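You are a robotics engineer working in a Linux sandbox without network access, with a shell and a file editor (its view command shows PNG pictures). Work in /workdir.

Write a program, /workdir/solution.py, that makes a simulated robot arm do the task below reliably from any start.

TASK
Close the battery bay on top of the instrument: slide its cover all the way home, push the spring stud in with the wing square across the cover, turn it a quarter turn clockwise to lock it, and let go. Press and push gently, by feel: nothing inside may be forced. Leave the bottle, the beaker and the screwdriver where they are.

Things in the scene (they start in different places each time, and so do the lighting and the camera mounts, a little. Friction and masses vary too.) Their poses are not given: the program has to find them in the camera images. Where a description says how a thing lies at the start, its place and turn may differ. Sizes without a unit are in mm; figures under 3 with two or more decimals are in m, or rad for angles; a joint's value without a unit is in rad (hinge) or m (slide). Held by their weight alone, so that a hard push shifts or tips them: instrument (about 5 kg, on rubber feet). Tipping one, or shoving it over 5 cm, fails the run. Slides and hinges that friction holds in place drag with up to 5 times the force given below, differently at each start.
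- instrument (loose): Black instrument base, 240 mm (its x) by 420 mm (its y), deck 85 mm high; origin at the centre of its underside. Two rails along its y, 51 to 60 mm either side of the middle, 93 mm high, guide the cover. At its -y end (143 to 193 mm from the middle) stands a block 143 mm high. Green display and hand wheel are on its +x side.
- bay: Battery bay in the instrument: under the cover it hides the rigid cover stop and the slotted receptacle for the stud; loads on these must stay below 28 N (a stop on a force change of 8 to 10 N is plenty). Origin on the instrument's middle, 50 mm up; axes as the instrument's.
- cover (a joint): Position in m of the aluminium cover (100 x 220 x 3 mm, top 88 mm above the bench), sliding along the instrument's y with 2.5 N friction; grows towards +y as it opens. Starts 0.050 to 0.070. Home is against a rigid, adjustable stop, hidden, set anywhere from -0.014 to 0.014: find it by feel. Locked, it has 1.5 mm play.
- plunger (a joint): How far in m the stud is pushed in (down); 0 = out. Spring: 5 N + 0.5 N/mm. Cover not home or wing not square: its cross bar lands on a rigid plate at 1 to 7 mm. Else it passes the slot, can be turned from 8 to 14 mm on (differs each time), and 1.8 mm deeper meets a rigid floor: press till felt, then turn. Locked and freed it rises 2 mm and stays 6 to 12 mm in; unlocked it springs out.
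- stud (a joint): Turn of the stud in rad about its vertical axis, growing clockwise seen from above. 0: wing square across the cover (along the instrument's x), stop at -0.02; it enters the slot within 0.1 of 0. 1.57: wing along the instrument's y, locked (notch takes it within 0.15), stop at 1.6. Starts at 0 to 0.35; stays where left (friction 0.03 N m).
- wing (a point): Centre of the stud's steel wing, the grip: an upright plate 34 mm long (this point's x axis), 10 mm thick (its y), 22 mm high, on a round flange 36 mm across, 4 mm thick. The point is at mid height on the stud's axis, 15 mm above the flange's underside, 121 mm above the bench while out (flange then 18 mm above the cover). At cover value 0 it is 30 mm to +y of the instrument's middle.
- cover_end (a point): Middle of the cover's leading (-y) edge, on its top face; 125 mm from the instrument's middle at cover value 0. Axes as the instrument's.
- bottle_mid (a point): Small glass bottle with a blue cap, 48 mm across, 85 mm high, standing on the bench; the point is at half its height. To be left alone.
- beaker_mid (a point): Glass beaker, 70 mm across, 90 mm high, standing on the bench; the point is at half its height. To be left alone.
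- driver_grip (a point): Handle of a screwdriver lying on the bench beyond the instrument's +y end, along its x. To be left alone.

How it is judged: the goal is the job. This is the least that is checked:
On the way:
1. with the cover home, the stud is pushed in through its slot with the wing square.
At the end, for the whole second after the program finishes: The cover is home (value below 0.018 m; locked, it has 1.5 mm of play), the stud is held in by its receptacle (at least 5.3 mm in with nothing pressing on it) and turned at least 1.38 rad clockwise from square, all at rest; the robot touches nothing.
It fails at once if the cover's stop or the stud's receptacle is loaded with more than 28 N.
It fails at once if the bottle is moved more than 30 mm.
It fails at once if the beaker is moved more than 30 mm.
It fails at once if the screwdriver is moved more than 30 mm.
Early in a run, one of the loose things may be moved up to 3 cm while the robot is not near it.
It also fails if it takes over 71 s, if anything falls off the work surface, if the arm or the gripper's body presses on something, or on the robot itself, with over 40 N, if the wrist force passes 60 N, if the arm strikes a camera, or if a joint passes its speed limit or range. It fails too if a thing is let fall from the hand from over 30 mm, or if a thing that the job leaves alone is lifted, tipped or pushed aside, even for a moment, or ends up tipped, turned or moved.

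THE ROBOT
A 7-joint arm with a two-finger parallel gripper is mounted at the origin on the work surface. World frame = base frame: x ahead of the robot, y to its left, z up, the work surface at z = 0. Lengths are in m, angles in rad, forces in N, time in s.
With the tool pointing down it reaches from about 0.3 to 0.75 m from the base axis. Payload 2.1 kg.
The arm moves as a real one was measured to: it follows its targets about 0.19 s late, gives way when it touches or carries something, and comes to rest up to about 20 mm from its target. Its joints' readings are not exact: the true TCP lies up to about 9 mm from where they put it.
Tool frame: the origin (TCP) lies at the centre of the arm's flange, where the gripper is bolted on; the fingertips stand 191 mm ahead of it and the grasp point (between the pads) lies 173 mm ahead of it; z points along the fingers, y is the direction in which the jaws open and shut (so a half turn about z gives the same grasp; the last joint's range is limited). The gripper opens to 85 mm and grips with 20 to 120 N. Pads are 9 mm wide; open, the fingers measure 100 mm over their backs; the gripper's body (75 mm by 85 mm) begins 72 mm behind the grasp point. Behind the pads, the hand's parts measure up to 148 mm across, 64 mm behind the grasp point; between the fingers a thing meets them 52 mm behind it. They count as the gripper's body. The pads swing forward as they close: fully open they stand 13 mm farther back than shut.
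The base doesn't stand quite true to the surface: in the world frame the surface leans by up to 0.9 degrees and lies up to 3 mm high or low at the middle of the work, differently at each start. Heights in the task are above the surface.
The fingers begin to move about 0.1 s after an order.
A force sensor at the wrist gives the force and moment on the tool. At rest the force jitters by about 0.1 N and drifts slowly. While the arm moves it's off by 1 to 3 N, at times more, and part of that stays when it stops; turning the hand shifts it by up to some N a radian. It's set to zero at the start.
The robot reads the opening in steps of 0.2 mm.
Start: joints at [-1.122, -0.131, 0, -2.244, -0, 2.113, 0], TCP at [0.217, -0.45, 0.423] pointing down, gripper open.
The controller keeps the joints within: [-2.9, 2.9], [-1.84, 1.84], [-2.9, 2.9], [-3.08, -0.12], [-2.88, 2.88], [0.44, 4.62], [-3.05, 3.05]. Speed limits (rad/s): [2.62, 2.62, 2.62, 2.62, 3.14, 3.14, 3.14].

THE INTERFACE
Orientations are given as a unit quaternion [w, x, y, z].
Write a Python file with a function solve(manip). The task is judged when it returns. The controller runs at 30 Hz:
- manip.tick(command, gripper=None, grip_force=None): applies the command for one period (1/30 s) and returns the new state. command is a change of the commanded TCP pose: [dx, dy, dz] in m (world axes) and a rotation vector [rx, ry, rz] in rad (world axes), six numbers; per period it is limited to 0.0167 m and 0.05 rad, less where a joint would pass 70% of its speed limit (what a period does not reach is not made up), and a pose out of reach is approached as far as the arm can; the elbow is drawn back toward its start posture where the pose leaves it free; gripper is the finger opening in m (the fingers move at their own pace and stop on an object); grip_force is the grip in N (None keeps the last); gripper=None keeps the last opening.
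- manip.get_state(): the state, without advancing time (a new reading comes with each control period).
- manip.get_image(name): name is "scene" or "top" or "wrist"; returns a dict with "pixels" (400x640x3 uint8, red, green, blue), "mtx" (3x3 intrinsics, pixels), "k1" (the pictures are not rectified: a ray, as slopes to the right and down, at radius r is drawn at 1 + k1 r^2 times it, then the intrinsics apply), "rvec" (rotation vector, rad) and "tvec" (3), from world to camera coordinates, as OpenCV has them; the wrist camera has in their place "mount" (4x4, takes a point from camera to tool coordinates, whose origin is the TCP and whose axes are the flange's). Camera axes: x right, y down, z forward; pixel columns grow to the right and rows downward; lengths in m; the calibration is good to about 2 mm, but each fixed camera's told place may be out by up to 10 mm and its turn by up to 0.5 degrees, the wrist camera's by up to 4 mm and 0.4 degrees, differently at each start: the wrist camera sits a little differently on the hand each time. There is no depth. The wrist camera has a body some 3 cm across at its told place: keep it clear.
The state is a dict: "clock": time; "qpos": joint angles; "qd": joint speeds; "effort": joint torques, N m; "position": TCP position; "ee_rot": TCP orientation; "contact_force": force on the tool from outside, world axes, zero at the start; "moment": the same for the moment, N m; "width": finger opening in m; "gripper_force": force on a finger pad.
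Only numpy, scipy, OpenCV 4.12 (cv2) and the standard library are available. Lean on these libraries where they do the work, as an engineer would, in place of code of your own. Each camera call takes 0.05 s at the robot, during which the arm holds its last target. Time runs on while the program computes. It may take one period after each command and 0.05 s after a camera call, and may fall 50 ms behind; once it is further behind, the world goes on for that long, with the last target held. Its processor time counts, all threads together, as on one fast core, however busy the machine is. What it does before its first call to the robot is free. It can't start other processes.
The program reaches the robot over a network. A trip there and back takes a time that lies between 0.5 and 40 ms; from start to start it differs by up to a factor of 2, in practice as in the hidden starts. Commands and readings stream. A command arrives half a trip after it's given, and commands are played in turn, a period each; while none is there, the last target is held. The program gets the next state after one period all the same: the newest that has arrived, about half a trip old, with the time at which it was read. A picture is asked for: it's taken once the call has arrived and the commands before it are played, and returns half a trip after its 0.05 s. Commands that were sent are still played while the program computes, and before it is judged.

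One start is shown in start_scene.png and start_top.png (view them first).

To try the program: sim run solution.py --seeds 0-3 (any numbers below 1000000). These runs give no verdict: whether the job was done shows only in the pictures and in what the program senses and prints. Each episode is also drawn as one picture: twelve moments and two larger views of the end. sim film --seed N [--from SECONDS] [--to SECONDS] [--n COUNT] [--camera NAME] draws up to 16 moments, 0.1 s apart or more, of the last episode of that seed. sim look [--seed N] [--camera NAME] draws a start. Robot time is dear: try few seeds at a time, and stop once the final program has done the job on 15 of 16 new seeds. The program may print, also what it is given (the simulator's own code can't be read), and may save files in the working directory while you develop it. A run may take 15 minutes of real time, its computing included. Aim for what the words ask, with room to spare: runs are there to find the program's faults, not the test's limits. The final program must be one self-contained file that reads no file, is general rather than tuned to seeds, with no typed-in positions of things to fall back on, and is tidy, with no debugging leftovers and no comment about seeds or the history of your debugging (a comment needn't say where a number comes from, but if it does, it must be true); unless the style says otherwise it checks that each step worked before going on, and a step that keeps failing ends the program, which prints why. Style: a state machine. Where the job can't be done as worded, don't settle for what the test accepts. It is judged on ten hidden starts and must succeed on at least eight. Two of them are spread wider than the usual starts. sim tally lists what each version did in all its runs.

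View /workdir/start_scene.png

View /workdir/start_top.png

```bash
cd /workdir; ls -la; sim --help; sim run --help; sim look --help; sim film --help; nproc; python3 -c "import matplotlib, PIL"
```

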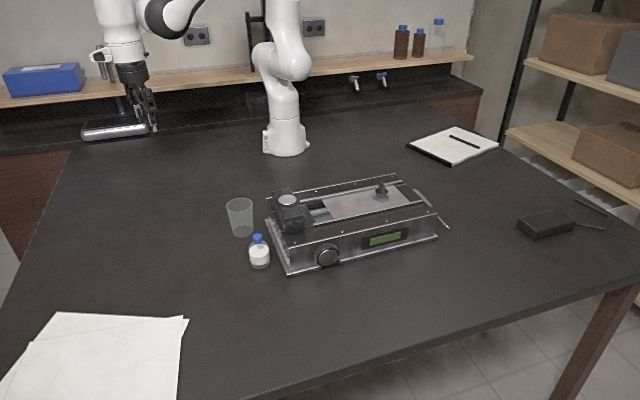

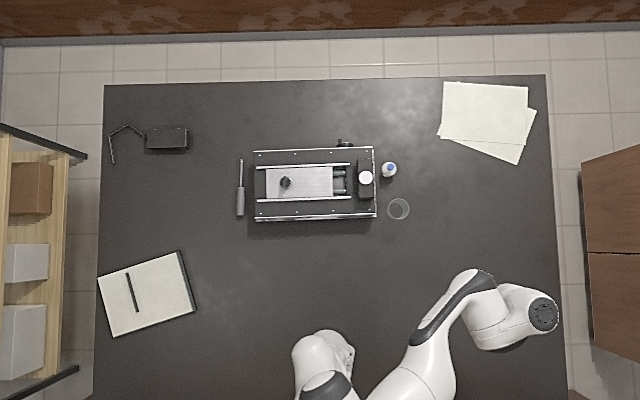

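```text
total 696
drwxr-xr-x  3 agent agent   4096 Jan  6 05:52 .
drwxr-xr-x 23 root  root    4096 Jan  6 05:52 ..
drwxr-xr-x  2 agent agent   4096 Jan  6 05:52 pics
-rw-r--r--  1 agent agent 344558 Jan  1  1970 start_scene.png
-rw-r--r--  1 agent agent 350335 Jan  1  1970 start_top.png
usage: sim [-h] {run,look,film,tally} ...

positional arguments:
  {run,look,film,tally}

options:
  -h, --help            show this help message and exit
usage: sim run [-h] [--seeds SEEDS] [--film] program

positional arguments:
  program

options:
  -h, --help     show this help message and exit
  --seeds SEEDS
  --film
usage: sim look [-h] [--seed SEED] [--camera CAMERA]

options:
  -h, --help       show this help message and exit
  --seed SEED
  --camera CAMERA
usage: sim film [-h] [--seed SEED] [--from START] [--to STOP] [--n N]
                [--camera CAMERA]

options:
  -h, --help       show this help message and exit
  --seed SEED
  --from START
  --to STOP
  --n N
  --camera CAMERA
4
Traceback (most recent call last):
  File "<string>", line 1, in <module>
    import matplotlib, PIL
ModuleNotFoundError: No module named 'matplotlib'
```

```bash
cd /workdir; python3 -c "
import cv2
a=cv2.imread('start_top.png')[120:250,220:430];b=cv2.imread('start_scene.png')[160:290,240:450]
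import numpy as np
cv2.imwrite('z.png',cv2.resize(np.vstack([a,b]),None,fx=5,fy=5,interpolation=cv2.INTER_CUBIC))"; for s in 1 2 3; do sim look --seed $s --camera top; done; sim look --seed 1 --camera wrist; ls pics
```

View /workdir/z.png

```text
picture: /workdir/pics/look_1.png
picture: /workdir/pics/look_2.png
picture: /workdir/pics/look_3.png
picture: /workdir/pics/look_4.png
look_1.png
look_2.png
look_3.png
look_4.png
```

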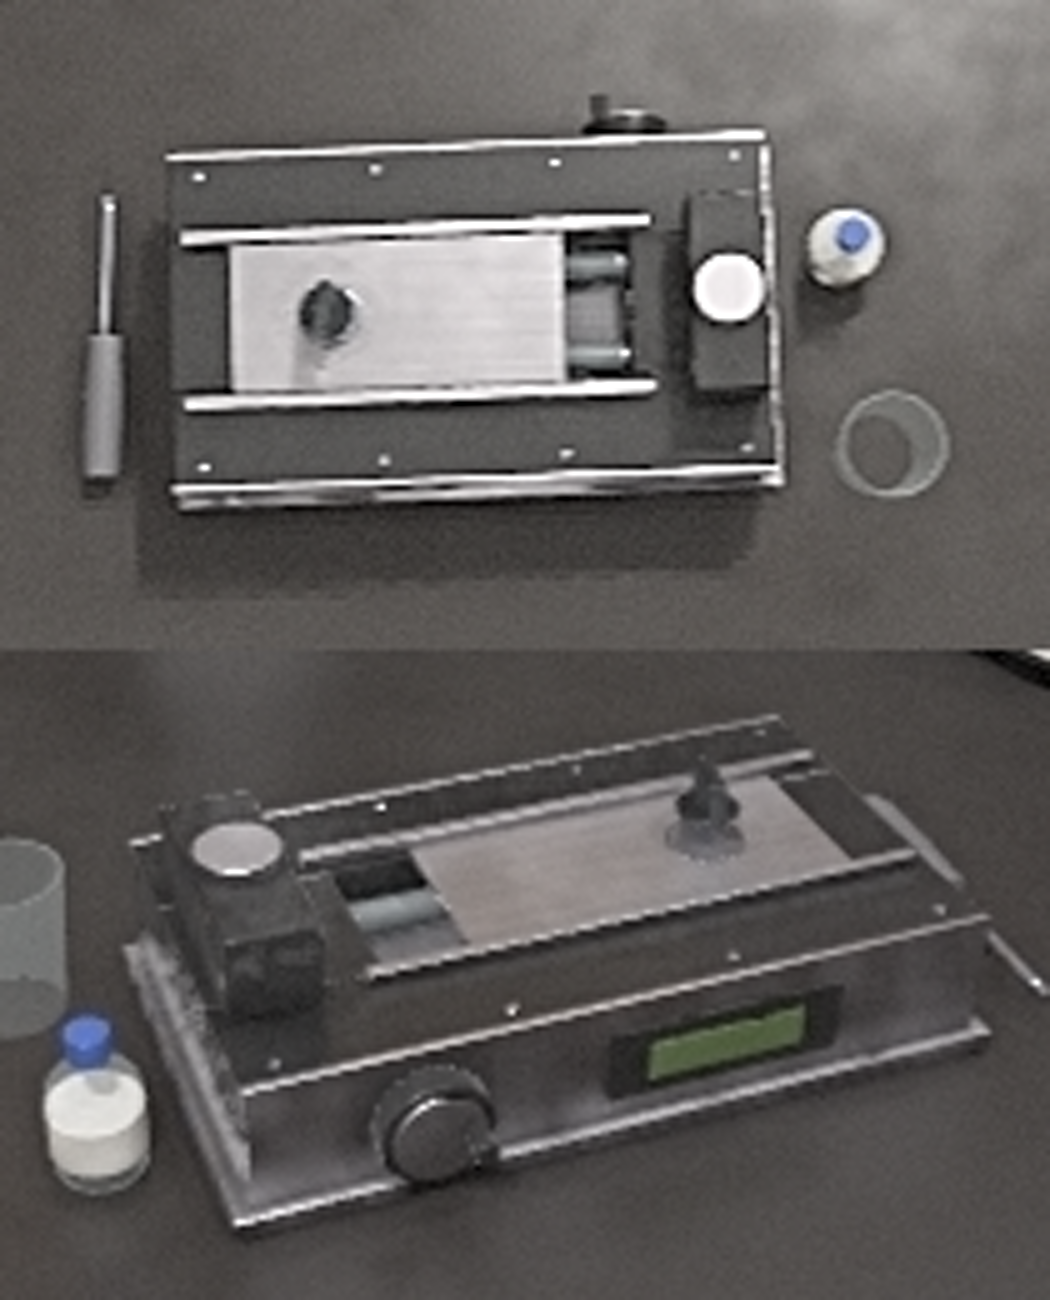

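```bash
cd /workdir; python3 -c "
import cv2,numpy as np
i=[cv2.imread(f'pics/look_{k}.png') for k in range(1,5)];print([x.shape for x in i])
cv2.imwrite('z.png',np.vstack([np.hstack(i[:2]),np.hstack(i[2:])]))"
```

View /workdir/z.png

```text
[(400, 640, 3), (400, 640, 3), (400, 640, 3), (400, 640, 3)]
```

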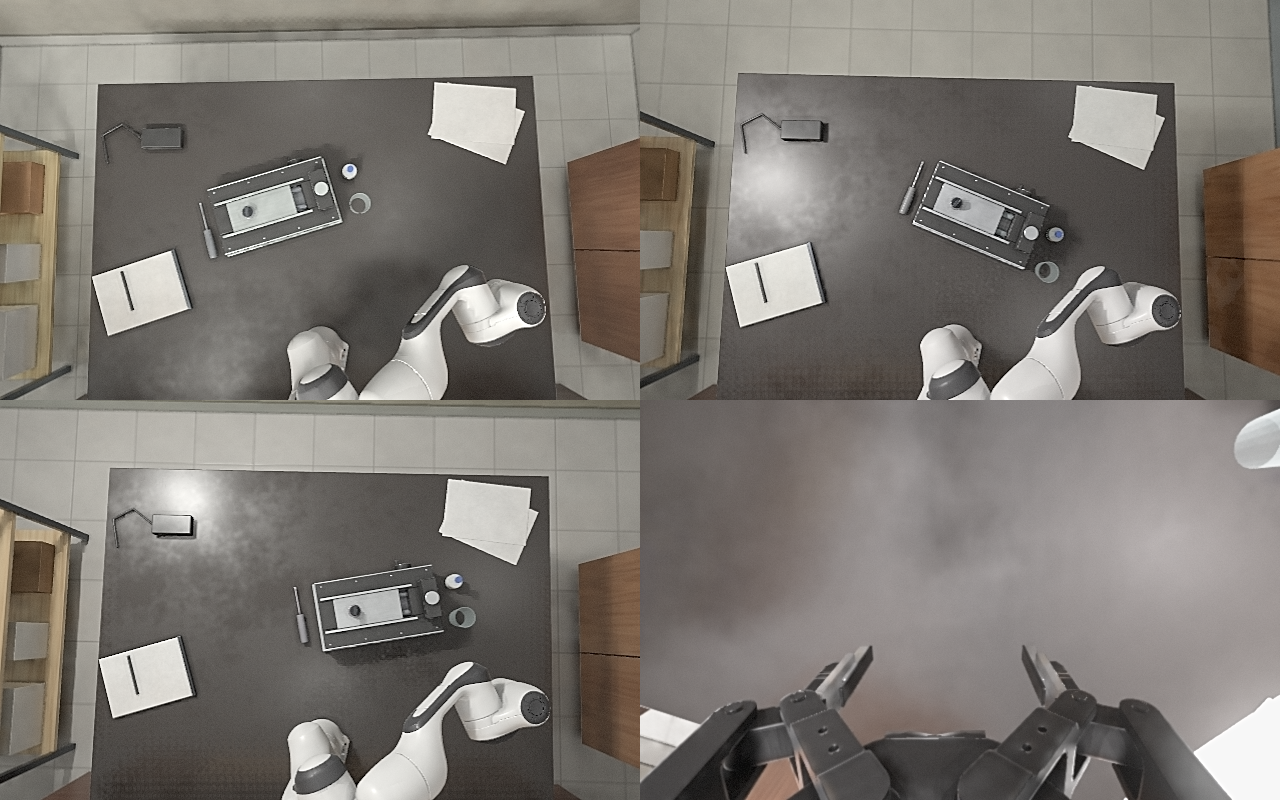

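```bash
cd /workdir; mkdir -p data; cat > probe.py <<'E'
import pickle,time,numpy as np,os
def solve(manip):
    d={n:manip.get_image(n) for n in("top","scene","wrist")}
    d['s']=manip.get_state()
    np.set_printoptions(precision=4,suppress=True)
    for n in("top","scene","wrist"): print(n,{k:v for k,v in d[n].items() if k!='pixels'})
    print(d['s'])
    pickle.dump(d,open(f'data/p_{time.time_ns()}.pkl','wb'))
E
sim run probe.py --seeds 0-1; ls data pics
```

```text
seed 0: ran (1.47 s)
  peaks (forces smoothed over 0.04 s; joint_speed as a share of its limit): {'wrist_N': 0.05, 'joint_speed': 0.0}
  printed:
    top {'mtx': array([[428.2572,   0.    , 322.9319],
           [  0.    , 428.2572, 200.5253],
           [  0.    ,   0.    ,   1.    ]]), 'k1': 0.004240331949187197, 'rvec': array([ 2.1604, -2.1832,  0.091 ]), 'tvec': array([-0.0184,  0.5053,  1.4603])}
    scene {'mtx': array([[394.804 ,   0.    , 324.2968],
           [  0.    , 394.804 , 195.4077],
           [  0.    ,   0.    ,   1.    ]]), 'k1': -0.0038509949211591697, 'rvec': array([ 1.8144,  1.3249, -0.6908]), 'tvec': array([-0.1435, -0.1761,  1.5341])}
    wrist {'mtx': array([[298.2816,   0.    , 321.1309],
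           [  0.    , 298.2816, 197.2032],
           [  0.    ,   0.    ,   1.    ]]), 'k1': 0.013551800652845114, 'mount': array([[ 0.0005,  0.9658,  0.2593, -0.0726],
           [-1.    ,  0.0006, -0.0002, -0.0043],
           [-0.0003, -0.2593,  0.9658,  0.02  ],
           [ 0.    ,  0.    ,  0.    ,  1.    ]])}
    {'clock': 0.1667, 'qpos': array([-1.122 , -0.1284, -0.    , -2.2449,  0.    ,  2.1127, -0.    ]), 'qd': array([-0.0009, -0.0011, -0.0003, -0.0007, -0.0003, -0.0005,  0.0007]), 'effort': array([ -0.094 , -26.7206,  -0.2163,  23.5672,   0.6887,   2.5107,
            -0.0216]), 'position': array([ 0.2169, -0.4505,  0.4208]), 'ee_rot': array([-0.001 ,  0.8467, -0.5321, -0.0016]), 'contact_force': array([0.0819, 0.0275, 0.0902]), 'moment': array([ 0.0058, -0.0009,  0.0067]), 'gripper_force': 0.0, 'width': 0.085466}
seed 1: ran (1.47 s)
  peaks (forces smoothed over 0.04 s; joint_speed as a share of its limit): {'wrist_N': 0.04, 'joint_speed': 0.0}
  printed:
    top {'mtx': array([[428.2572,   0.    , 322.9319],
           [  0.    , 428.2572, 200.5253],
           [  0.    ,   0.    ,   1.    ]]), 'k1': 0.004240331949187197, 'rvec': array([ 2.1531, -2.1972,  0.0894]), 'tvec': array([0.0078, 0.4964, 1.4793])}
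    scene {'mtx': array([[394.804 ,   0.    , 324.2968],
           [  0.    , 394.804 , 195.4077],
           [  0.    ,   0.    ,   1.    ]]), 'k1': -0.0038509949211591697, 'rvec': array([ 1.8048,  1.276 , -0.7051]), 'tvec': array([-0.1633, -0.1717,  1.5229])}
    wrist {'mtx': array([[298.2816,   0.    , 321.1309],
           [  0.    , 298.2816, 197.2032],
           [  0.    ,   0.    ,   1.    ]]), 'k1': 0.013551800652845114, 'mount': array([[ 0.0005,  0.9658,  0.2593, -0.0726],
           [-1.    ,  0.0006, -0.0002, -0.0043],
           [-0.0003, -0.2593,  0.9658,  0.02  ],
           [ 0.    ,  0.    ,  0.    ,  1.    ]])}
    {'clock': 0.1667, 'qpos': array([-1.122 , -0.1284, -0.    , -2.2448, -0.    ,  2.1127,  0.0001]), 'qd': array([-0.0007, -0.    , -0.0006,  0.001 ,  0.0001, -0.0006, -0.0007]), 'effort': array([  0.3111, -26.7923,   0.2303,  23.5388,   0.6898,   2.5193,
            -0.0245]), 'position': array([ 0.2169, -0.4505,  0.4208]), 'ee_rot': array([-0.001 ,  0.8467, -0.5321, -0.0016]), 'contact_force': array([-0.0299,  0.1637, -0.013 ]), 'moment': array([ 0.0066, -0.0088, -0.0019]), 'gripper_force': 0.0, 'width': 0.085466}
2 run
data:
p_1799214818100412915.pkl
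p_1799214819494281540.pkl

pics:
look_1.png
look_2.png
look_3.png
look_4.png
```

```bash
cd /workdir; cat > vis.py <<'E'
import cv2,numpy as np
from scipy.spatial.transform import Rotation as Rot
class View:
    def __init__(s,img,state=None):
        s.px=img['pixels']; s.gray=cv2.cvtColor(s.px,cv2.COLOR_RGB2GRAY).astype(np.float32)
        s.K=np.array(img['mtx']); s.k1=img['k1']
        if 'mount' in img:
            Rt=Rot.from_quat(np.roll(state['ee_rot'],-1)).as_matrix(); M=np.array(img['mount'])
            s.R=Rt@M[:3,:3]; s.c=state['position']+Rt@M[:3,3]
        else:
            s.R=Rot.from_rotvec(np.ravel(img['rvec'])).as_matrix().T; s.c=-s.R@np.ravel(img['tvec'])
    def project(s,P):
        q=(P-s.c)@s.R; u=q[...,:2]/q[...,2:]
        u=u*(1+s.k1*(u**2).sum(-1,keepdims=True))
        return u*s.K[0,0]+s.K[:2,2]
    def ortho(s,c,yaw,z,hx,hy,res,im=None):
        x,y=np.meshgrid(np.arange(-hx,hx+res/2,res),np.arange(-hy,hy+res/2,res),indexing='ij')
        P=np.stack([c[0]+x*np.cos(yaw)-y*np.sin(yaw),c[1]+x*np.sin(yaw)+y*np.cos(yaw),0*x+z],-1)
        return cv2.remap(s.gray if im is None else im,s.project(P).astype(np.float32),None,cv2.INTER_LINEAR)
def template(res):
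    x,y=np.meshgrid(np.arange(-.3,.3+res/2,res),np.arange(-.3,.3+res/2,res),indexing='ij')
    return x,y
def find(view):
    res=.004; c=(.55,0); hx,hy=.5,.6
    o=view.ortho(c,0,.088,hx,hy,res)
    o=np.log(o+20); o=o-cv2.GaussianBlur(o,(0,0),12)
    g=np.arange(-.22,.22+res/2,res); X,Y=np.meshgrid(g,g,indexing='ij')
    out=[]
    for yaw in np.radians(np.arange(-180,180,3)):
        x=X*np.cos(yaw)+Y*np.sin(yaw); y=-X*np.sin(yaw)+Y*np.cos(yaw)
        t=((abs(x)<.05)&(abs(y-.045)<.11)&(np.hypot(x,y-.09)>.018))|((abs(abs(x)-.0555)<.005)&(abs(y-.04)<.16))|(np.hypot(x,y+.172)<.022)
        m=(abs(x)<.11)&(abs(y)<.205)
        t=(t-t[m].mean())*m
        r=cv2.matchTemplate(o,t.astype(np.float32),cv2.TM_CCOEFF_NORMED)
        _,v,_,l=cv2.minMaxLoc(r)
        out.append((v,c[0]-hx+.22+l[1]*res,c[1]-hy+.22+l[0]*res,yaw))
    return max(out),out
if __name__=='__main__':
    import pickle,glob,time
    ims=[]
    for f in sorted(glob.glob('data/p_*')):
        d=pickle.load(open(f,'rb'));v=View(d['top']);t=time.time();b,o=find(v);print(b,time.time()-t,v.c,View(d['scene']).c, max(k for k in o if np.cos(k[3]-b[3])<.8))
        ims.append(v.ortho(b[1:3],b[3],.088,.15,.25,.0005))
    cv2.imwrite('z.png',np.vstack(ims))
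E
python3 vis.py
```

View /workdir/z.png

```text
(0.5196118354797363, 0.482, 0.16000000000000003, np.float64(0.2617993877991494)) 0.37726831436157227 [ 0.36694609 -0.00725575  1.51663223] [ 1.35871284 -0.3153709   0.65558145] (0.48721200227737427, 0.458, 0.248, np.float64(-2.8797932657906435))
(0.5044892430305481, 0.55, -0.168, np.float64(-0.8377580409572782)) 0.2741224765777588 [ 0.37095391 -0.03310705  1.49983261] [ 1.34617776 -0.30159359  0.70848829] (0.45872995257377625, 0.6140000000000001, -0.10799999999999998, np.float64(2.303834612632515))
[ WARN:0@2.065] global loadsave.cpp:1063 imwrite_ Unsupported depth image for selected encoder is fallbacked to CV_8U.
```

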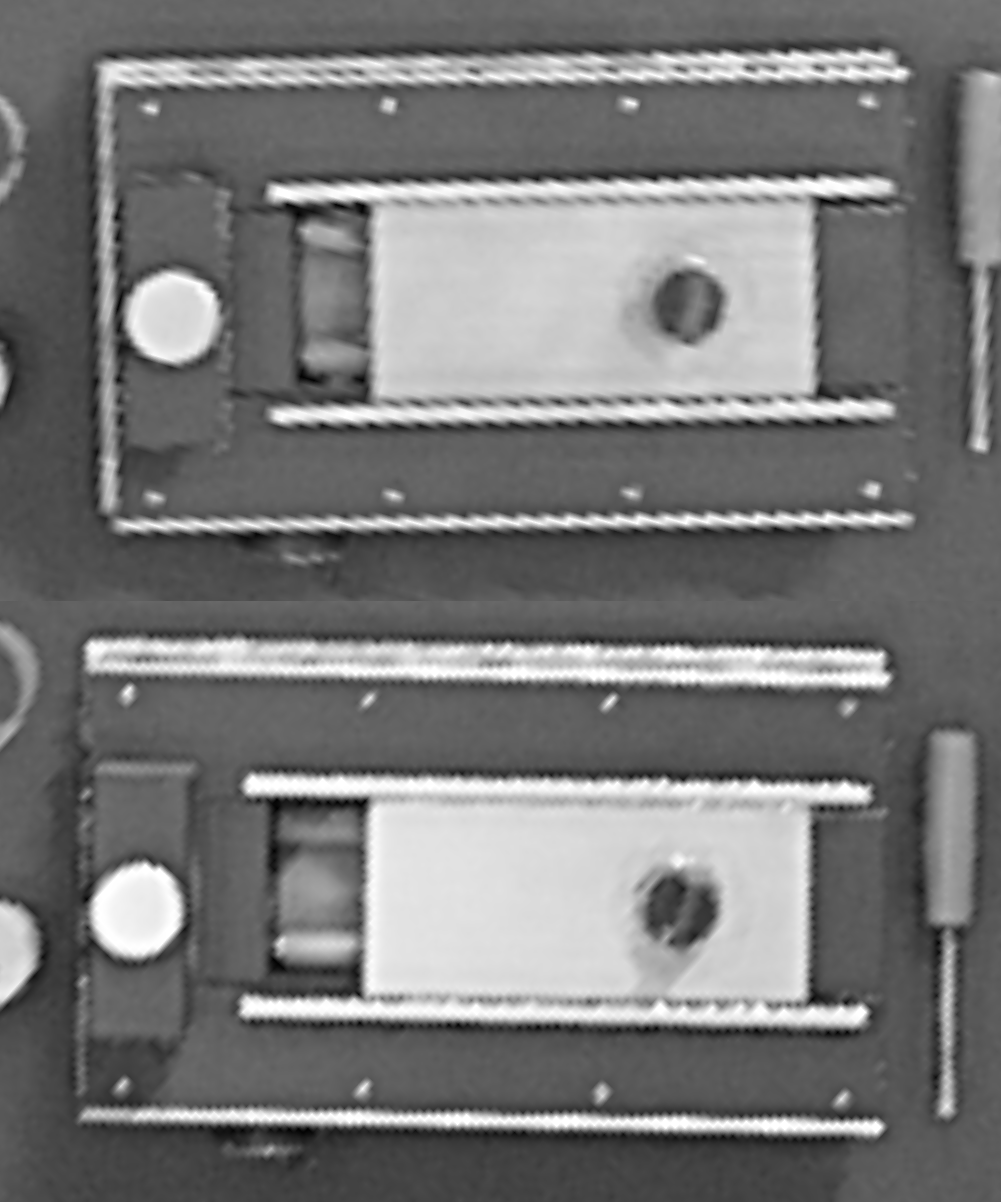

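```bash
cd /workdir; python3 - <<'E'
s=open('vis.py').read().split("if __name__")[0]
s+='''
import pickle,time
def solve(manip):
    np.set_printoptions(precision=4,suppress=True)
    st=manip.get_state(); top=manip.get_image('top')
    (v,x,y,yaw),_=find(View(top))
    if np.cos(yaw)<0: print('flip?'); return
    print(v,x,y,yaw)
    log=[];shots=[]
    cp=np.array(st['position']); cr=Rot.from_quat(np.roll(st['ee_rot'],-1))
    def down(a): return Rot.from_euler('z',a)*Rot.from_euler('x',np.pi)
    def tick(d,g=None):
        nonlocal cp,cr
        s=manip.tick(d,g); cp=cp+d[:3]; cr=Rot.from_rotvec(d[3:])*cr; log.append((cp.copy(),cr.as_quat(),s)); return s
    def move(p,r,T,g=None):
        dp=p-cp; dr=(r*cr.inv()).as_rotvec(); n=int(T*30); u=np.linspace(0,1,n+1); w=np.diff(u*u*(3-2*u))
        for k in w: tick(np.r_[dp,dr]*k,g)
        for k in range(24): s=tick(np.zeros(6))
        print(round(s['clock'],2),'err',s['position']-cp,(Rot.from_quat(np.roll(s['ee_rot'],-1))*cr.inv()).as_rotvec(),s['contact_force'],s['moment'],s['width'])
        shots.append((manip.get_image('wrist'),manip.get_state()))
    S=np.array([x-.09*np.sin(yaw),y+.09*np.cos(yaw),0])
    move(S+[0,0,.45],down(yaw),3)
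    move(S+[0,0,.37],down(yaw),1)
    move(S+[0,0,.37],down(yaw-1.57),1.8,0.03)
    move(S+[0,0,.37],down(yaw),1.8,0.0)
    move(S+[0,0,.345],down(yaw),1,0.04)
    pickle.dump(dict(top=top,pose=(x,y,yaw),log=log,shots=shots),open(f'data/w_{time.time_ns()}.pkl','wb'))
'''
open('probe.py','w').write(s)
E
sim run probe.py --seeds 0-2; python3 -c "
import cv2,numpy as np,pickle,glob
R=[]
for f in sorted(glob.glob('data/w_*')):
  d=pickle.load(open(f,'rb'));R.append(np.vstack([d['shots'][i][0]['pixels'][...,::-1] for i in (0,1,2,3)]))
cv2.imwrite('z.png',np.hstack(R))"
```

View /workdir/z.png

```text
seed 0: ran (14.38 s, 0.12 s of it while the program computed)
  peaks (forces smoothed over 0.04 s; joint_speed as a share of its limit): {'wrist_N': 0.63, 'joint_speed': 0.4}
  printed:
    0.5044892430305481 0.55 -0.168 -0.8377580409572782
    3.98 err [-0.0041 -0.0005 -0.0046] [-0.0009 -0.0173  0.0139] [-2.2938  0.2443  0.0135] [0.0206 0.1062 0.0104] 0.085466
    5.84 err [ 0.0006 -0.0016 -0.0026] [-0.0082  0.0136  0.0124] [-1.8075  0.0228 -0.111 ] [0.0313 0.0444 0.01  ] 0.085466
    8.5 err [ 0.0007 -0.0016 -0.0032] [-0.0119  0.0157  0.0235] [ 5.5054 -5.507  -0.2182] [-0.2337 -0.2408  0.0189] 0.030049000000000003
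    11.16 err [ 0.0013  0.0012 -0.0032] [ 0.0058  0.0117 -0.0223] [-2.07    0.1127  0.064 ] [0.0136 0.0424 0.0114] 0.0
    13.02 err [ 0.0002  0.0002 -0.0002] [ 0.0005  0.0111 -0.0202] [-1.5416  0.2254  0.1411] [0.0223 0.0336 0.0106] 0.040015
seed 1: ran (14.42 s, 0.16 s of it while the program computed)
  peaks (forces smoothed over 0.04 s; joint_speed as a share of its limit): {'wrist_N': 0.89, 'joint_speed': 0.41}
  printed:
    0.5196118354797363 0.482 0.16000000000000003 0.2617993877991494
    3.96 err [-0.0047 -0.0039 -0.0028] [0.0144 0.0021 0.0156] [ 1.1322  5.923  -0.215 ] [0.0207 0.0445 0.1005] 0.085466
    5.82 err [ 0.0008 -0.0014 -0.0009] [0.012  0.0191 0.0148] [1.346  5.7536 0.1165] [0.0283 0.0139 0.0909] 0.085466
    8.48 err [ 0.0008 -0.0014 -0.0009] [0.0057 0.0157 0.0156] [-0.3888 -0.3218 -0.0112] [-0.0065 -0.0576 -0.0025] 0.030049000000000003
    11.14 err [-0.0003  0.0006 -0.0008] [ 0.0004  0.013  -0.0228] [ 1.6847  5.6198 -0.0729] [0.0504 0.0264 0.0946] 0.0
    13.01 err [-0.0003  0.0006  0.0006] [ 0.0013  0.0126 -0.0229] [1.2396 5.4915 0.2736] [0.0454 0.0119 0.0882] 0.040015
seed 2: ran (14.49 s, 0.23 s of it while the program computed)
  peaks (forces smoothed over 0.04 s; joint_speed as a share of its limit): {'wrist_N': 0.63, 'joint_speed': 0.41}
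  printed:
    0.5530868768692017 0.462 -0.08400000000000002 -0.3665191429188092
    4.09 err [-0.005  -0.0012 -0.0042] [ 0.0127 -0.022   0.0156] [0.2157 0.9702 0.3065] [-0.009   0.0527 -0.0102] 0.085466
    5.95 err [-0.0001 -0.0015 -0.0007] [0.018  0.0111 0.0145] [-0.2     1.237   0.2002] [-0.0114  0.018  -0.0145] 0.085466
    8.61 err [-0.0001 -0.0015 -0.0004] [0.0132 0.0107 0.0149] [-0.8996 -1.0252 -0.0532] [-0.0504 -0.0622  0.0146] 0.030049000000000003
    11.28 err [-0.0001  0.0009 -0.0001] [ 0.0098  0.0106 -0.0243] [0.1389 1.0127 0.1708] [ 0.0018  0.0037 -0.0071] 0.0
    13.13 err [-0.0002  0.0008  0.0007] [ 0.0094  0.0106 -0.0246] [0.0114 1.0455 0.1575] [-0.0026 -0.0021 -0.0039] 0.040015
seed 0 drawn, picture: /workdir/pics/film_5_0.png
seed 1 drawn, picture: /workdir/pics/film_5_1.png
seed 2 drawn, picture: /workdir/pics/film_5_2.png
3 run
```

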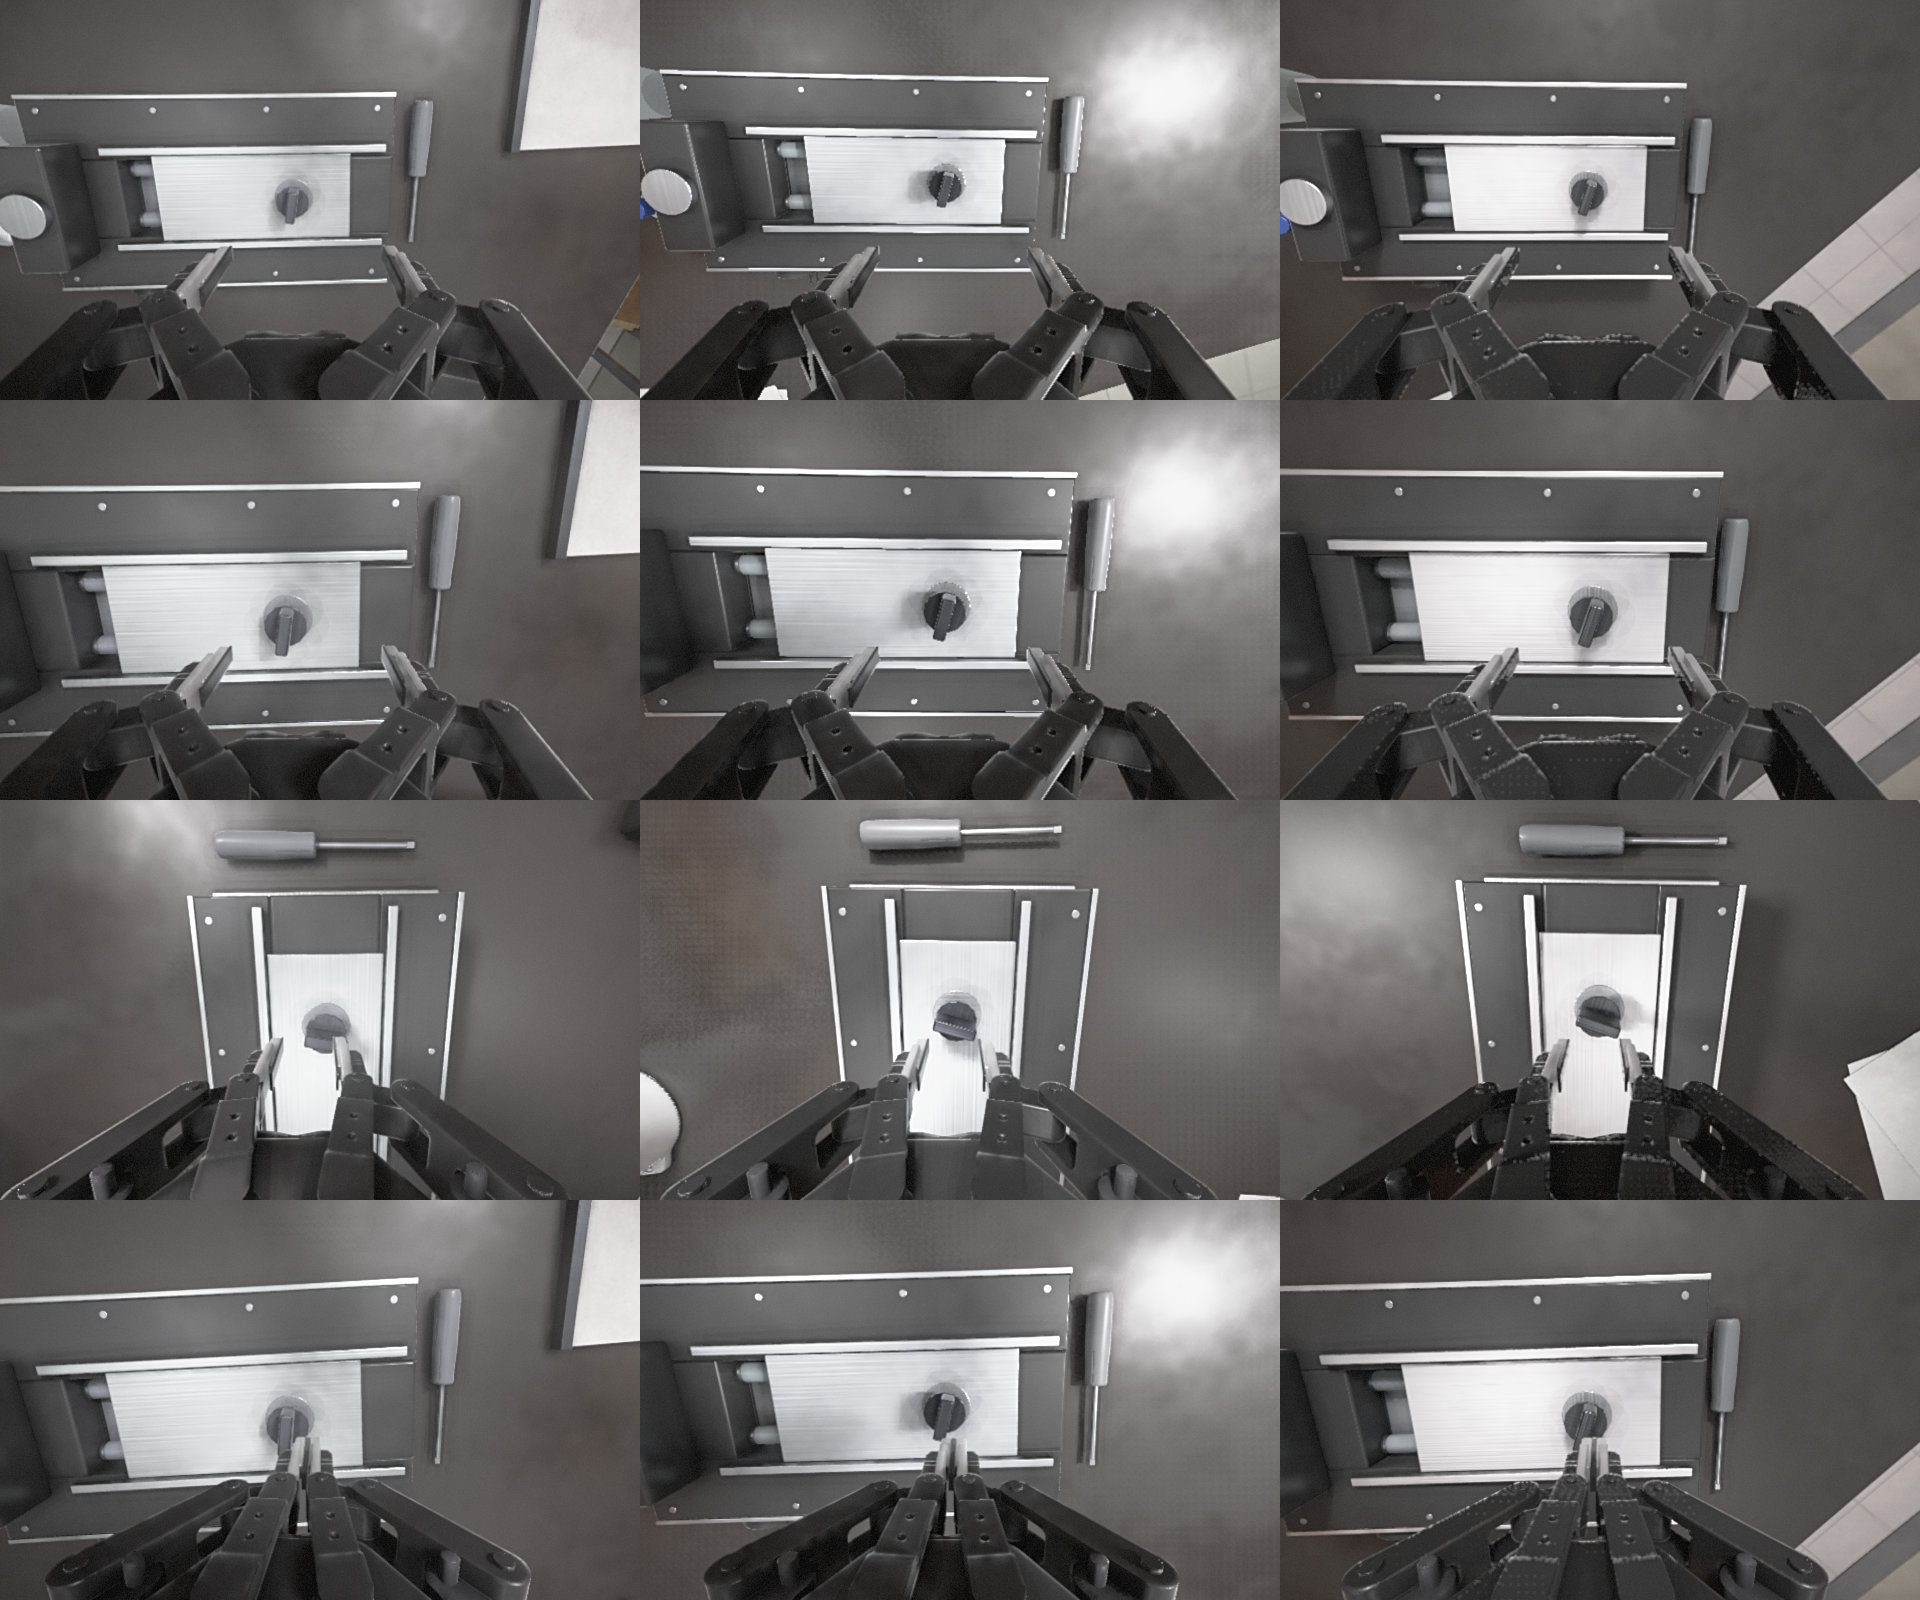

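```bash
cd /workdir; cat > an1.py <<'E'
import cv2,numpy as np,pickle,glob
from vis import *
R=[]
np.set_printoptions(precision=4,suppress=True,linewidth=200)
for f in sorted(glob.glob('data/w_*')):
  d=pickle.load(open(f,'rb'));r=[]
  for i in (1,2,4):
    r.append(cv2.resize(d['shots'][i][0]['pixels'][170:270,260:360,::-1],None,fx=5,fy=5,interpolation=cv2.INTER_CUBIC))
  R.append(np.hstack(r))
cv2.imwrite('z.png',np.vstack(R))
for cp,cq,s in d['log'][90:330:4]:
  print(round(s['clock'],2),cp,(s['position']-cp)*1000,(Rot.from_quat(np.roll(s['ee_rot'],-1))*Rot.from_quat(cq).inv()).as_rotvec(),s['contact_force'].round(1),s['moment'].round(2),s['width'])
E
python3 an1.py
```

View /workdir/z.png

```text
3.22 [ 0.6169 -0.1078  0.45  ] [-10.7367  -0.6176  -4.3717] [ 0.0097 -0.0213  0.016 ] [-2.  -0.2  0.5] [0.03 0.07 0.01] 0.085466
3.35 [ 0.6169 -0.1078  0.45  ] [-6.2437  1.2616 -4.5112] [ 0.0107 -0.0204  0.0183] [-2.1 -0.1  0.2] [0.02 0.08 0.01] 0.085466
3.48 [ 0.6169 -0.1078  0.45  ] [-4.8717  0.343  -4.6448] [ 0.0089 -0.0193  0.0168] [-2.3  0.5 -0. ] [0.01 0.1  0.02] 0.085466
3.62 [ 0.6169 -0.1078  0.45  ] [-4.6475 -0.5573 -4.4839] [ 0.0061 -0.0186  0.015 ] [-2.4  0.1 -0.3] [0.   0.1  0.01] 0.085466
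3.75 [ 0.6169 -0.1078  0.45  ] [-4.4326 -0.7338 -4.4385] [ 0.0035 -0.0181  0.0142] [-2.1  0.3 -0.4] [0.01 0.09 0.01] 0.085466
3.88 [ 0.6169 -0.1078  0.45  ] [-4.2444 -0.612  -4.5251] [ 0.0009 -0.0176  0.0141] [-2.1  0.1 -0.1] [0.02 0.1  0.02] 0.085466
4.08 [ 0.6169 -0.1078  0.4497] [-4.0423 -0.5333 -4.4431] [-0.0026 -0.0168  0.0136] [-2.1  0.3  0.1] [0.02 0.1  0.01] 0.085466
4.21 [ 0.6169 -0.1078  0.4441] [-3.9477 -0.5185  1.1359] [-0.0043 -0.0165  0.0133] [-2.   0.3 -0.1] [0.03 0.08 0.02] 0.085466
4.34 [ 0.6169 -0.1078  0.4327] [-3.7661 -0.6806 11.2465] [-0.0056 -0.0141  0.0128] [-2.4  0.1 -0. ] [0.03 0.09 0.01] 0.085466
4.47 [ 0.6169 -0.1078  0.418 ] [-2.8576 -0.8676 20.5907] [-0.0047 -0.0055  0.0127] [-1.7  0.8  0.1] [0.01 0.07 0.01] 0.085466
4.61 [ 0.6169 -0.1078  0.402 ] [-1.5453 -1.1774 25.1224] [-0.0024  0.0045  0.0127] [-1.8  0.4  0.7] [0.02 0.08 0.01] 0.085466
4.74 [ 0.6169 -0.1078  0.3873] [-0.3831 -1.5671 23.6465] [-0.0007  0.0078  0.0126] [-1.8 -0.6  0.6] [0.   0.06 0.01] 0.085466
4.88 [ 0.6169 -0.1078  0.3759] [ 0.1886 -1.7064 17.8431] [0.0008 0.0101 0.0127] [-2.  -0.6 -0.3] [0.02 0.04 0.01] 0.085466
5.01 [ 0.6169 -0.1078  0.3703] [ 0.3648 -1.6923  9.1952] [0.0015 0.0117 0.0128] [-1.4 -0.3 -0.3] [0.01 0.05 0.01] 0.085466
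5.14 [ 0.6169 -0.1078  0.37  ] [ 0.372  -1.717   0.4571] [0.0011 0.013  0.0128] [-3.  -0.3 -1.6] [0.02 0.04 0.02] 0.085466
5.28 [ 0.6169 -0.1078  0.37  ] [ 0.3402 -1.7214 -2.177 ] [-0.0004  0.0135  0.0126] [-2.3 -0.1 -0.1] [0.02 0.07 0.  ] 0.085466
5.41 [ 0.6169 -0.1078  0.37  ] [ 0.5193 -1.6287 -2.2229] [-0.0025  0.0128  0.0127] [-2.2  0.4 -0.1] [0.02 0.04 0.01] 0.085466
5.54 [ 0.6169 -0.1078  0.37  ] [ 0.5868 -1.5645 -2.3116] [-0.0044  0.0129  0.0127] [-2.  0.  0.] [0.02 0.05 0.02] 0.085466
5.67 [ 0.6169 -0.1078  0.37  ] [ 0.6164 -1.5626 -2.4299] [-0.0062  0.0132  0.0126] [-1.8  0.2  0.1] [0.02 0.04 0.01] 0.085466
5.81 [ 0.6169 -0.1078  0.37  ] [ 0.6353 -1.5675 -2.6034] [-0.0078  0.0136  0.0125] [-1.9  0.4 -0.1] [0.03 0.04 0.01] 0.085466
6.0 [ 0.6169 -0.1078  0.37  ] [ 0.6864 -1.5027 -2.5977] [-0.0094  0.0138  0.026 ] [-1.8  0.3  0.1] [0.03 0.04 0.01] 0.085466
6.13 [ 0.6169 -0.1078  0.37  ] [ 0.6681 -1.6548 -2.7924] [-0.008   0.0141  0.0807] [-2.2  0.2 -0.2] [0.03 0.04 0.01] 0.06825200000000001
6.27 [ 0.6169 -0.1078  0.37  ] [ 0.5594 -2.2865 -2.9265] [-0.0066  0.0144  0.1412] [-2.4 -0.2 -0.2] [0.03 0.04 0.01] 0.04832
6.4 [ 0.6169 -0.1078  0.37  ] [ 0.5423 -2.5295 -3.0543] [-0.0064  0.0149  0.1926] [-1.5  0.2 -0.5] [0.03 0.01 0.01] 0.030351000000000003
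6.53 [ 0.6169 -0.1078  0.37  ] [ 0.574  -2.3484 -3.2742] [-0.0066  0.0157  0.2332] [-1.4 -0.5  0.1] [ 0.02 -0.02  0.  ] 0.030049000000000003
6.67 [ 0.6169 -0.1078  0.37  ] [ 0.626  -2.1185 -3.4187] [-0.0072  0.0163  0.2624] [ 1.3 -0.1 -0.2] [ 0.02 -0.06 -0.  ] 0.030049000000000003
6.8 [ 0.6169 -0.1078  0.37  ] [ 0.6586 -1.8841 -3.5899] [-0.0077  0.017   0.2801] [ 1.  -0.6 -0.3] [ 0.01 -0.09 -0.01] 0.030049000000000003
6.93 [ 0.6169 -0.1078  0.37  ] [ 0.6747 -1.8263 -3.6542] [-0.0083  0.0174  0.286 ] [ 2.2 -0.6  0.6] [-0.02 -0.14 -0.  ] 0.030049000000000003
7.07 [ 0.6169 -0.1078  0.37  ] [ 0.6903 -1.7576 -3.574 ] [-0.0089  0.0175  0.2801] [ 2.9 -1.6  0.3] [-0.05 -0.17 -0.  ] 0.030049000000000003
7.2 [ 0.6169 -0.1078  0.37  ] [ 0.6895 -1.7263 -3.5768] [-0.0095  0.0176  0.2626] [ 3.6 -2.2 -0. ] [-0.08 -0.21  0.  ] 0.030049000000000003
7.33 [ 0.6169 -0.1078  0.37  ] [ 0.7009 -1.6751 -3.4688] [-0.0101  0.0174  0.2335] [ 4.9 -3.5 -0.4] [-0.13 -0.21  0.01] 0.030049000000000003
7.47 [ 0.6169 -0.1078  0.37  ] [ 0.6834 -1.6258 -3.3365] [-0.0105  0.017   0.1927] [ 4.5 -3.5 -0.3] [-0.17 -0.24  0.01] 0.030049000000000003
7.6 [ 0.6169 -0.1078  0.37  ] [ 0.6746 -1.6428 -3.3233] [-0.011   0.0166  0.1401] [ 5.2 -4.5 -0.7] [-0.2  -0.24  0.02] 0.030049000000000003
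7.73 [ 0.6169 -0.1078  0.37  ] [ 0.7023 -1.5895 -3.2063] [-0.0114  0.016   0.0775] [ 5.1 -4.7 -0.2] [-0.21 -0.24  0.02] 0.030049000000000003
7.87 [ 0.6169 -0.1078  0.37  ] [ 0.6842 -1.6703 -3.169 ] [-0.0118  0.0157  0.0409] [ 5.4 -5.5  0. ] [-0.23 -0.25  0.02] 0.030049000000000003
8.0 [ 0.6169 -0.1078  0.37  ] [ 0.6795 -1.6055 -3.2307] [-0.0118  0.0158  0.0295] [ 5.2 -5.6 -0.2] [-0.22 -0.24  0.02] 0.030049000000000003
8.13 [ 0.6169 -0.1078  0.37  ] [ 0.6801 -1.6642 -3.2327] [-0.0119  0.0158  0.0257] [ 5.5 -5.6 -0.4] [-0.22 -0.24  0.03] 0.030049000000000003
8.27 [ 0.6169 -0.1078  0.37  ] [ 0.6784 -1.6409 -3.199 ] [-0.012   0.0158  0.0245] [ 5.3 -5.4 -0.2] [-0.24 -0.25  0.03] 0.030049000000000003
8.4 [ 0.6169 -0.1078  0.37  ] [ 0.6906 -1.6647 -3.1842] [-0.0119  0.0157  0.0238] [ 5.3 -5.7 -0.2] [-0.23 -0.25  0.02] 0.030049000000000003
8.59 [ 0.6169 -0.1078  0.37  ] [ 0.6878 -1.6422 -3.2415] [-0.0119  0.0157  0.0218] [ 5.3 -5.6 -0.2] [-0.24 -0.25  0.03] 0.030049000000000003
8.72 [ 0.6169 -0.1078  0.37  ] [ 0.6792 -1.6603 -3.2068] [-0.0122  0.0155 -0.0146] [ 5.4 -5.6 -0.3] [-0.24 -0.24  0.02] 0.022801000000000002
8.86 [ 0.6169 -0.1078  0.37  ] [ 0.7271 -1.3937 -3.2221] [-0.0127  0.015  -0.0909] [ 5.1 -5.8 -0.7] [-0.26 -0.25  0.02] 0.002869
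8.99 [ 0.6169 -0.1078  0.37  ] [ 1.0074  0.1826 -3.2506] [-0.0124  0.0145 -0.1593] [ 5.  -6.1  0.5] [-0.23 -0.24  0.02] 0.0
9.12 [ 0.6169 -0.1078  0.37  ] [ 1.3224  1.9272 -3.3339] [-0.0106  0.0142 -0.209 ] [ 5.3 -4.9  0.3] [-0.21 -0.24  0.02] 0.0
9.26 [ 0.6169 -0.1078  0.37  ] [ 1.3909  2.3357 -3.469 ] [-0.007   0.014  -0.2459] [ 5.  -4.2 -0.1] [-0.18 -0.23  0.01] 0.0
9.39 [ 0.6169 -0.1078  0.37  ] [ 1.3303  1.9066 -3.5261] [-0.0027  0.0139 -0.2709] [ 3.5 -3.6  0.3] [-0.15 -0.21  0.  ] 0.0
9.53 [ 0.6169 -0.1078  0.37  ] [ 1.2189  1.3548 -3.6354] [-0.0004  0.014  -0.2834] [ 3.7 -2.2 -0.6] [-0.12 -0.19  0.01] 0.0
9.66 [ 0.6169 -0.1078  0.37  ] [ 1.2133  1.2366 -3.6497] [ 0.0005  0.014  -0.2836] [ 3.7 -2.5  0.4] [-0.09 -0.16  0.  ] 0.0
9.79 [ 0.6169 -0.1078  0.37  ] [ 1.2137  1.2818 -3.6047] [ 0.0013  0.0139 -0.2721] [ 1.7 -0.5  0. ] [-0.04 -0.13 -0.01] 0.0
9.93 [ 0.6169 -0.1078  0.37  ] [ 1.2202  1.3251 -3.4914] [ 0.0022  0.0136 -0.2487] [ 1.1 -0.  -0.8] [-0.02 -0.08 -0.01] 0.0
10.06 [ 0.6169 -0.1078  0.37  ] [ 1.2198  1.2814 -3.3979] [ 0.0031  0.0133 -0.2137] [ 0.5  0.9 -0. ] [-0.   -0.05  0.  ] 0.0
10.19 [ 0.6169 -0.1078  0.37  ] [ 1.1919  1.2233 -3.3832] [ 0.0041  0.0132 -0.1671] [-0.9  0.9  0.2] [-0.01 -0.01 -0.  ] 0.0
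10.32 [ 0.6169 -0.1078  0.37  ] [ 1.2125  1.2067 -3.2454] [ 0.0051  0.0126 -0.1088] [-1. -0.  0.] [0.01 0.02 0.01] 0.0
10.46 [ 0.6169 -0.1078  0.37  ] [ 1.2264  1.2561 -3.231 ] [ 0.0057  0.0122 -0.0536] [-1.5  0.2 -0.3] [0.01 0.03 0.01] 0.0
10.59 [ 0.6169 -0.1078  0.37  ] [ 1.2481  1.2484 -3.2241] [ 0.0058  0.012  -0.0327] [-1.7  0.2  0.1] [0.   0.04 0.01] 0.0
10.72 [ 0.6169 -0.1078  0.37  ] [ 1.2511  1.2651 -3.2319] [ 0.0058  0.012  -0.0262] [-1.8 -0.1  0.1] [0.01 0.04 0.01] 0.0
10.86 [ 0.6169 -0.1078  0.37  ] [ 1.2653  1.2519 -3.2405] [ 0.0059  0.012  -0.0239] [-1.8  0.   0.2] [-0.    0.04  0.01] 0.0
10.99 [ 0.6169 -0.1078  0.37  ] [ 1.2722  1.2385 -3.2234] [ 0.0058  0.0118 -0.023 ] [-2.   0.3 -0. ] [0.01 0.05 0.01] 0.0
11.12 [ 0.6169 -0.1078  0.37  ] [ 1.2774  1.2297 -3.1944] [ 0.0058  0.0118 -0.0224] [-1.9  0.   0. ] [0.   0.04 0.01] 0.0
11.32 [ 0.6169 -0.1078  0.3693] [ 1.2711  1.2401 -2.5312] [ 0.0058  0.0118 -0.0219] [-2.1 -0.  -0.1] [0.01 0.04 0.01] 0.0
```

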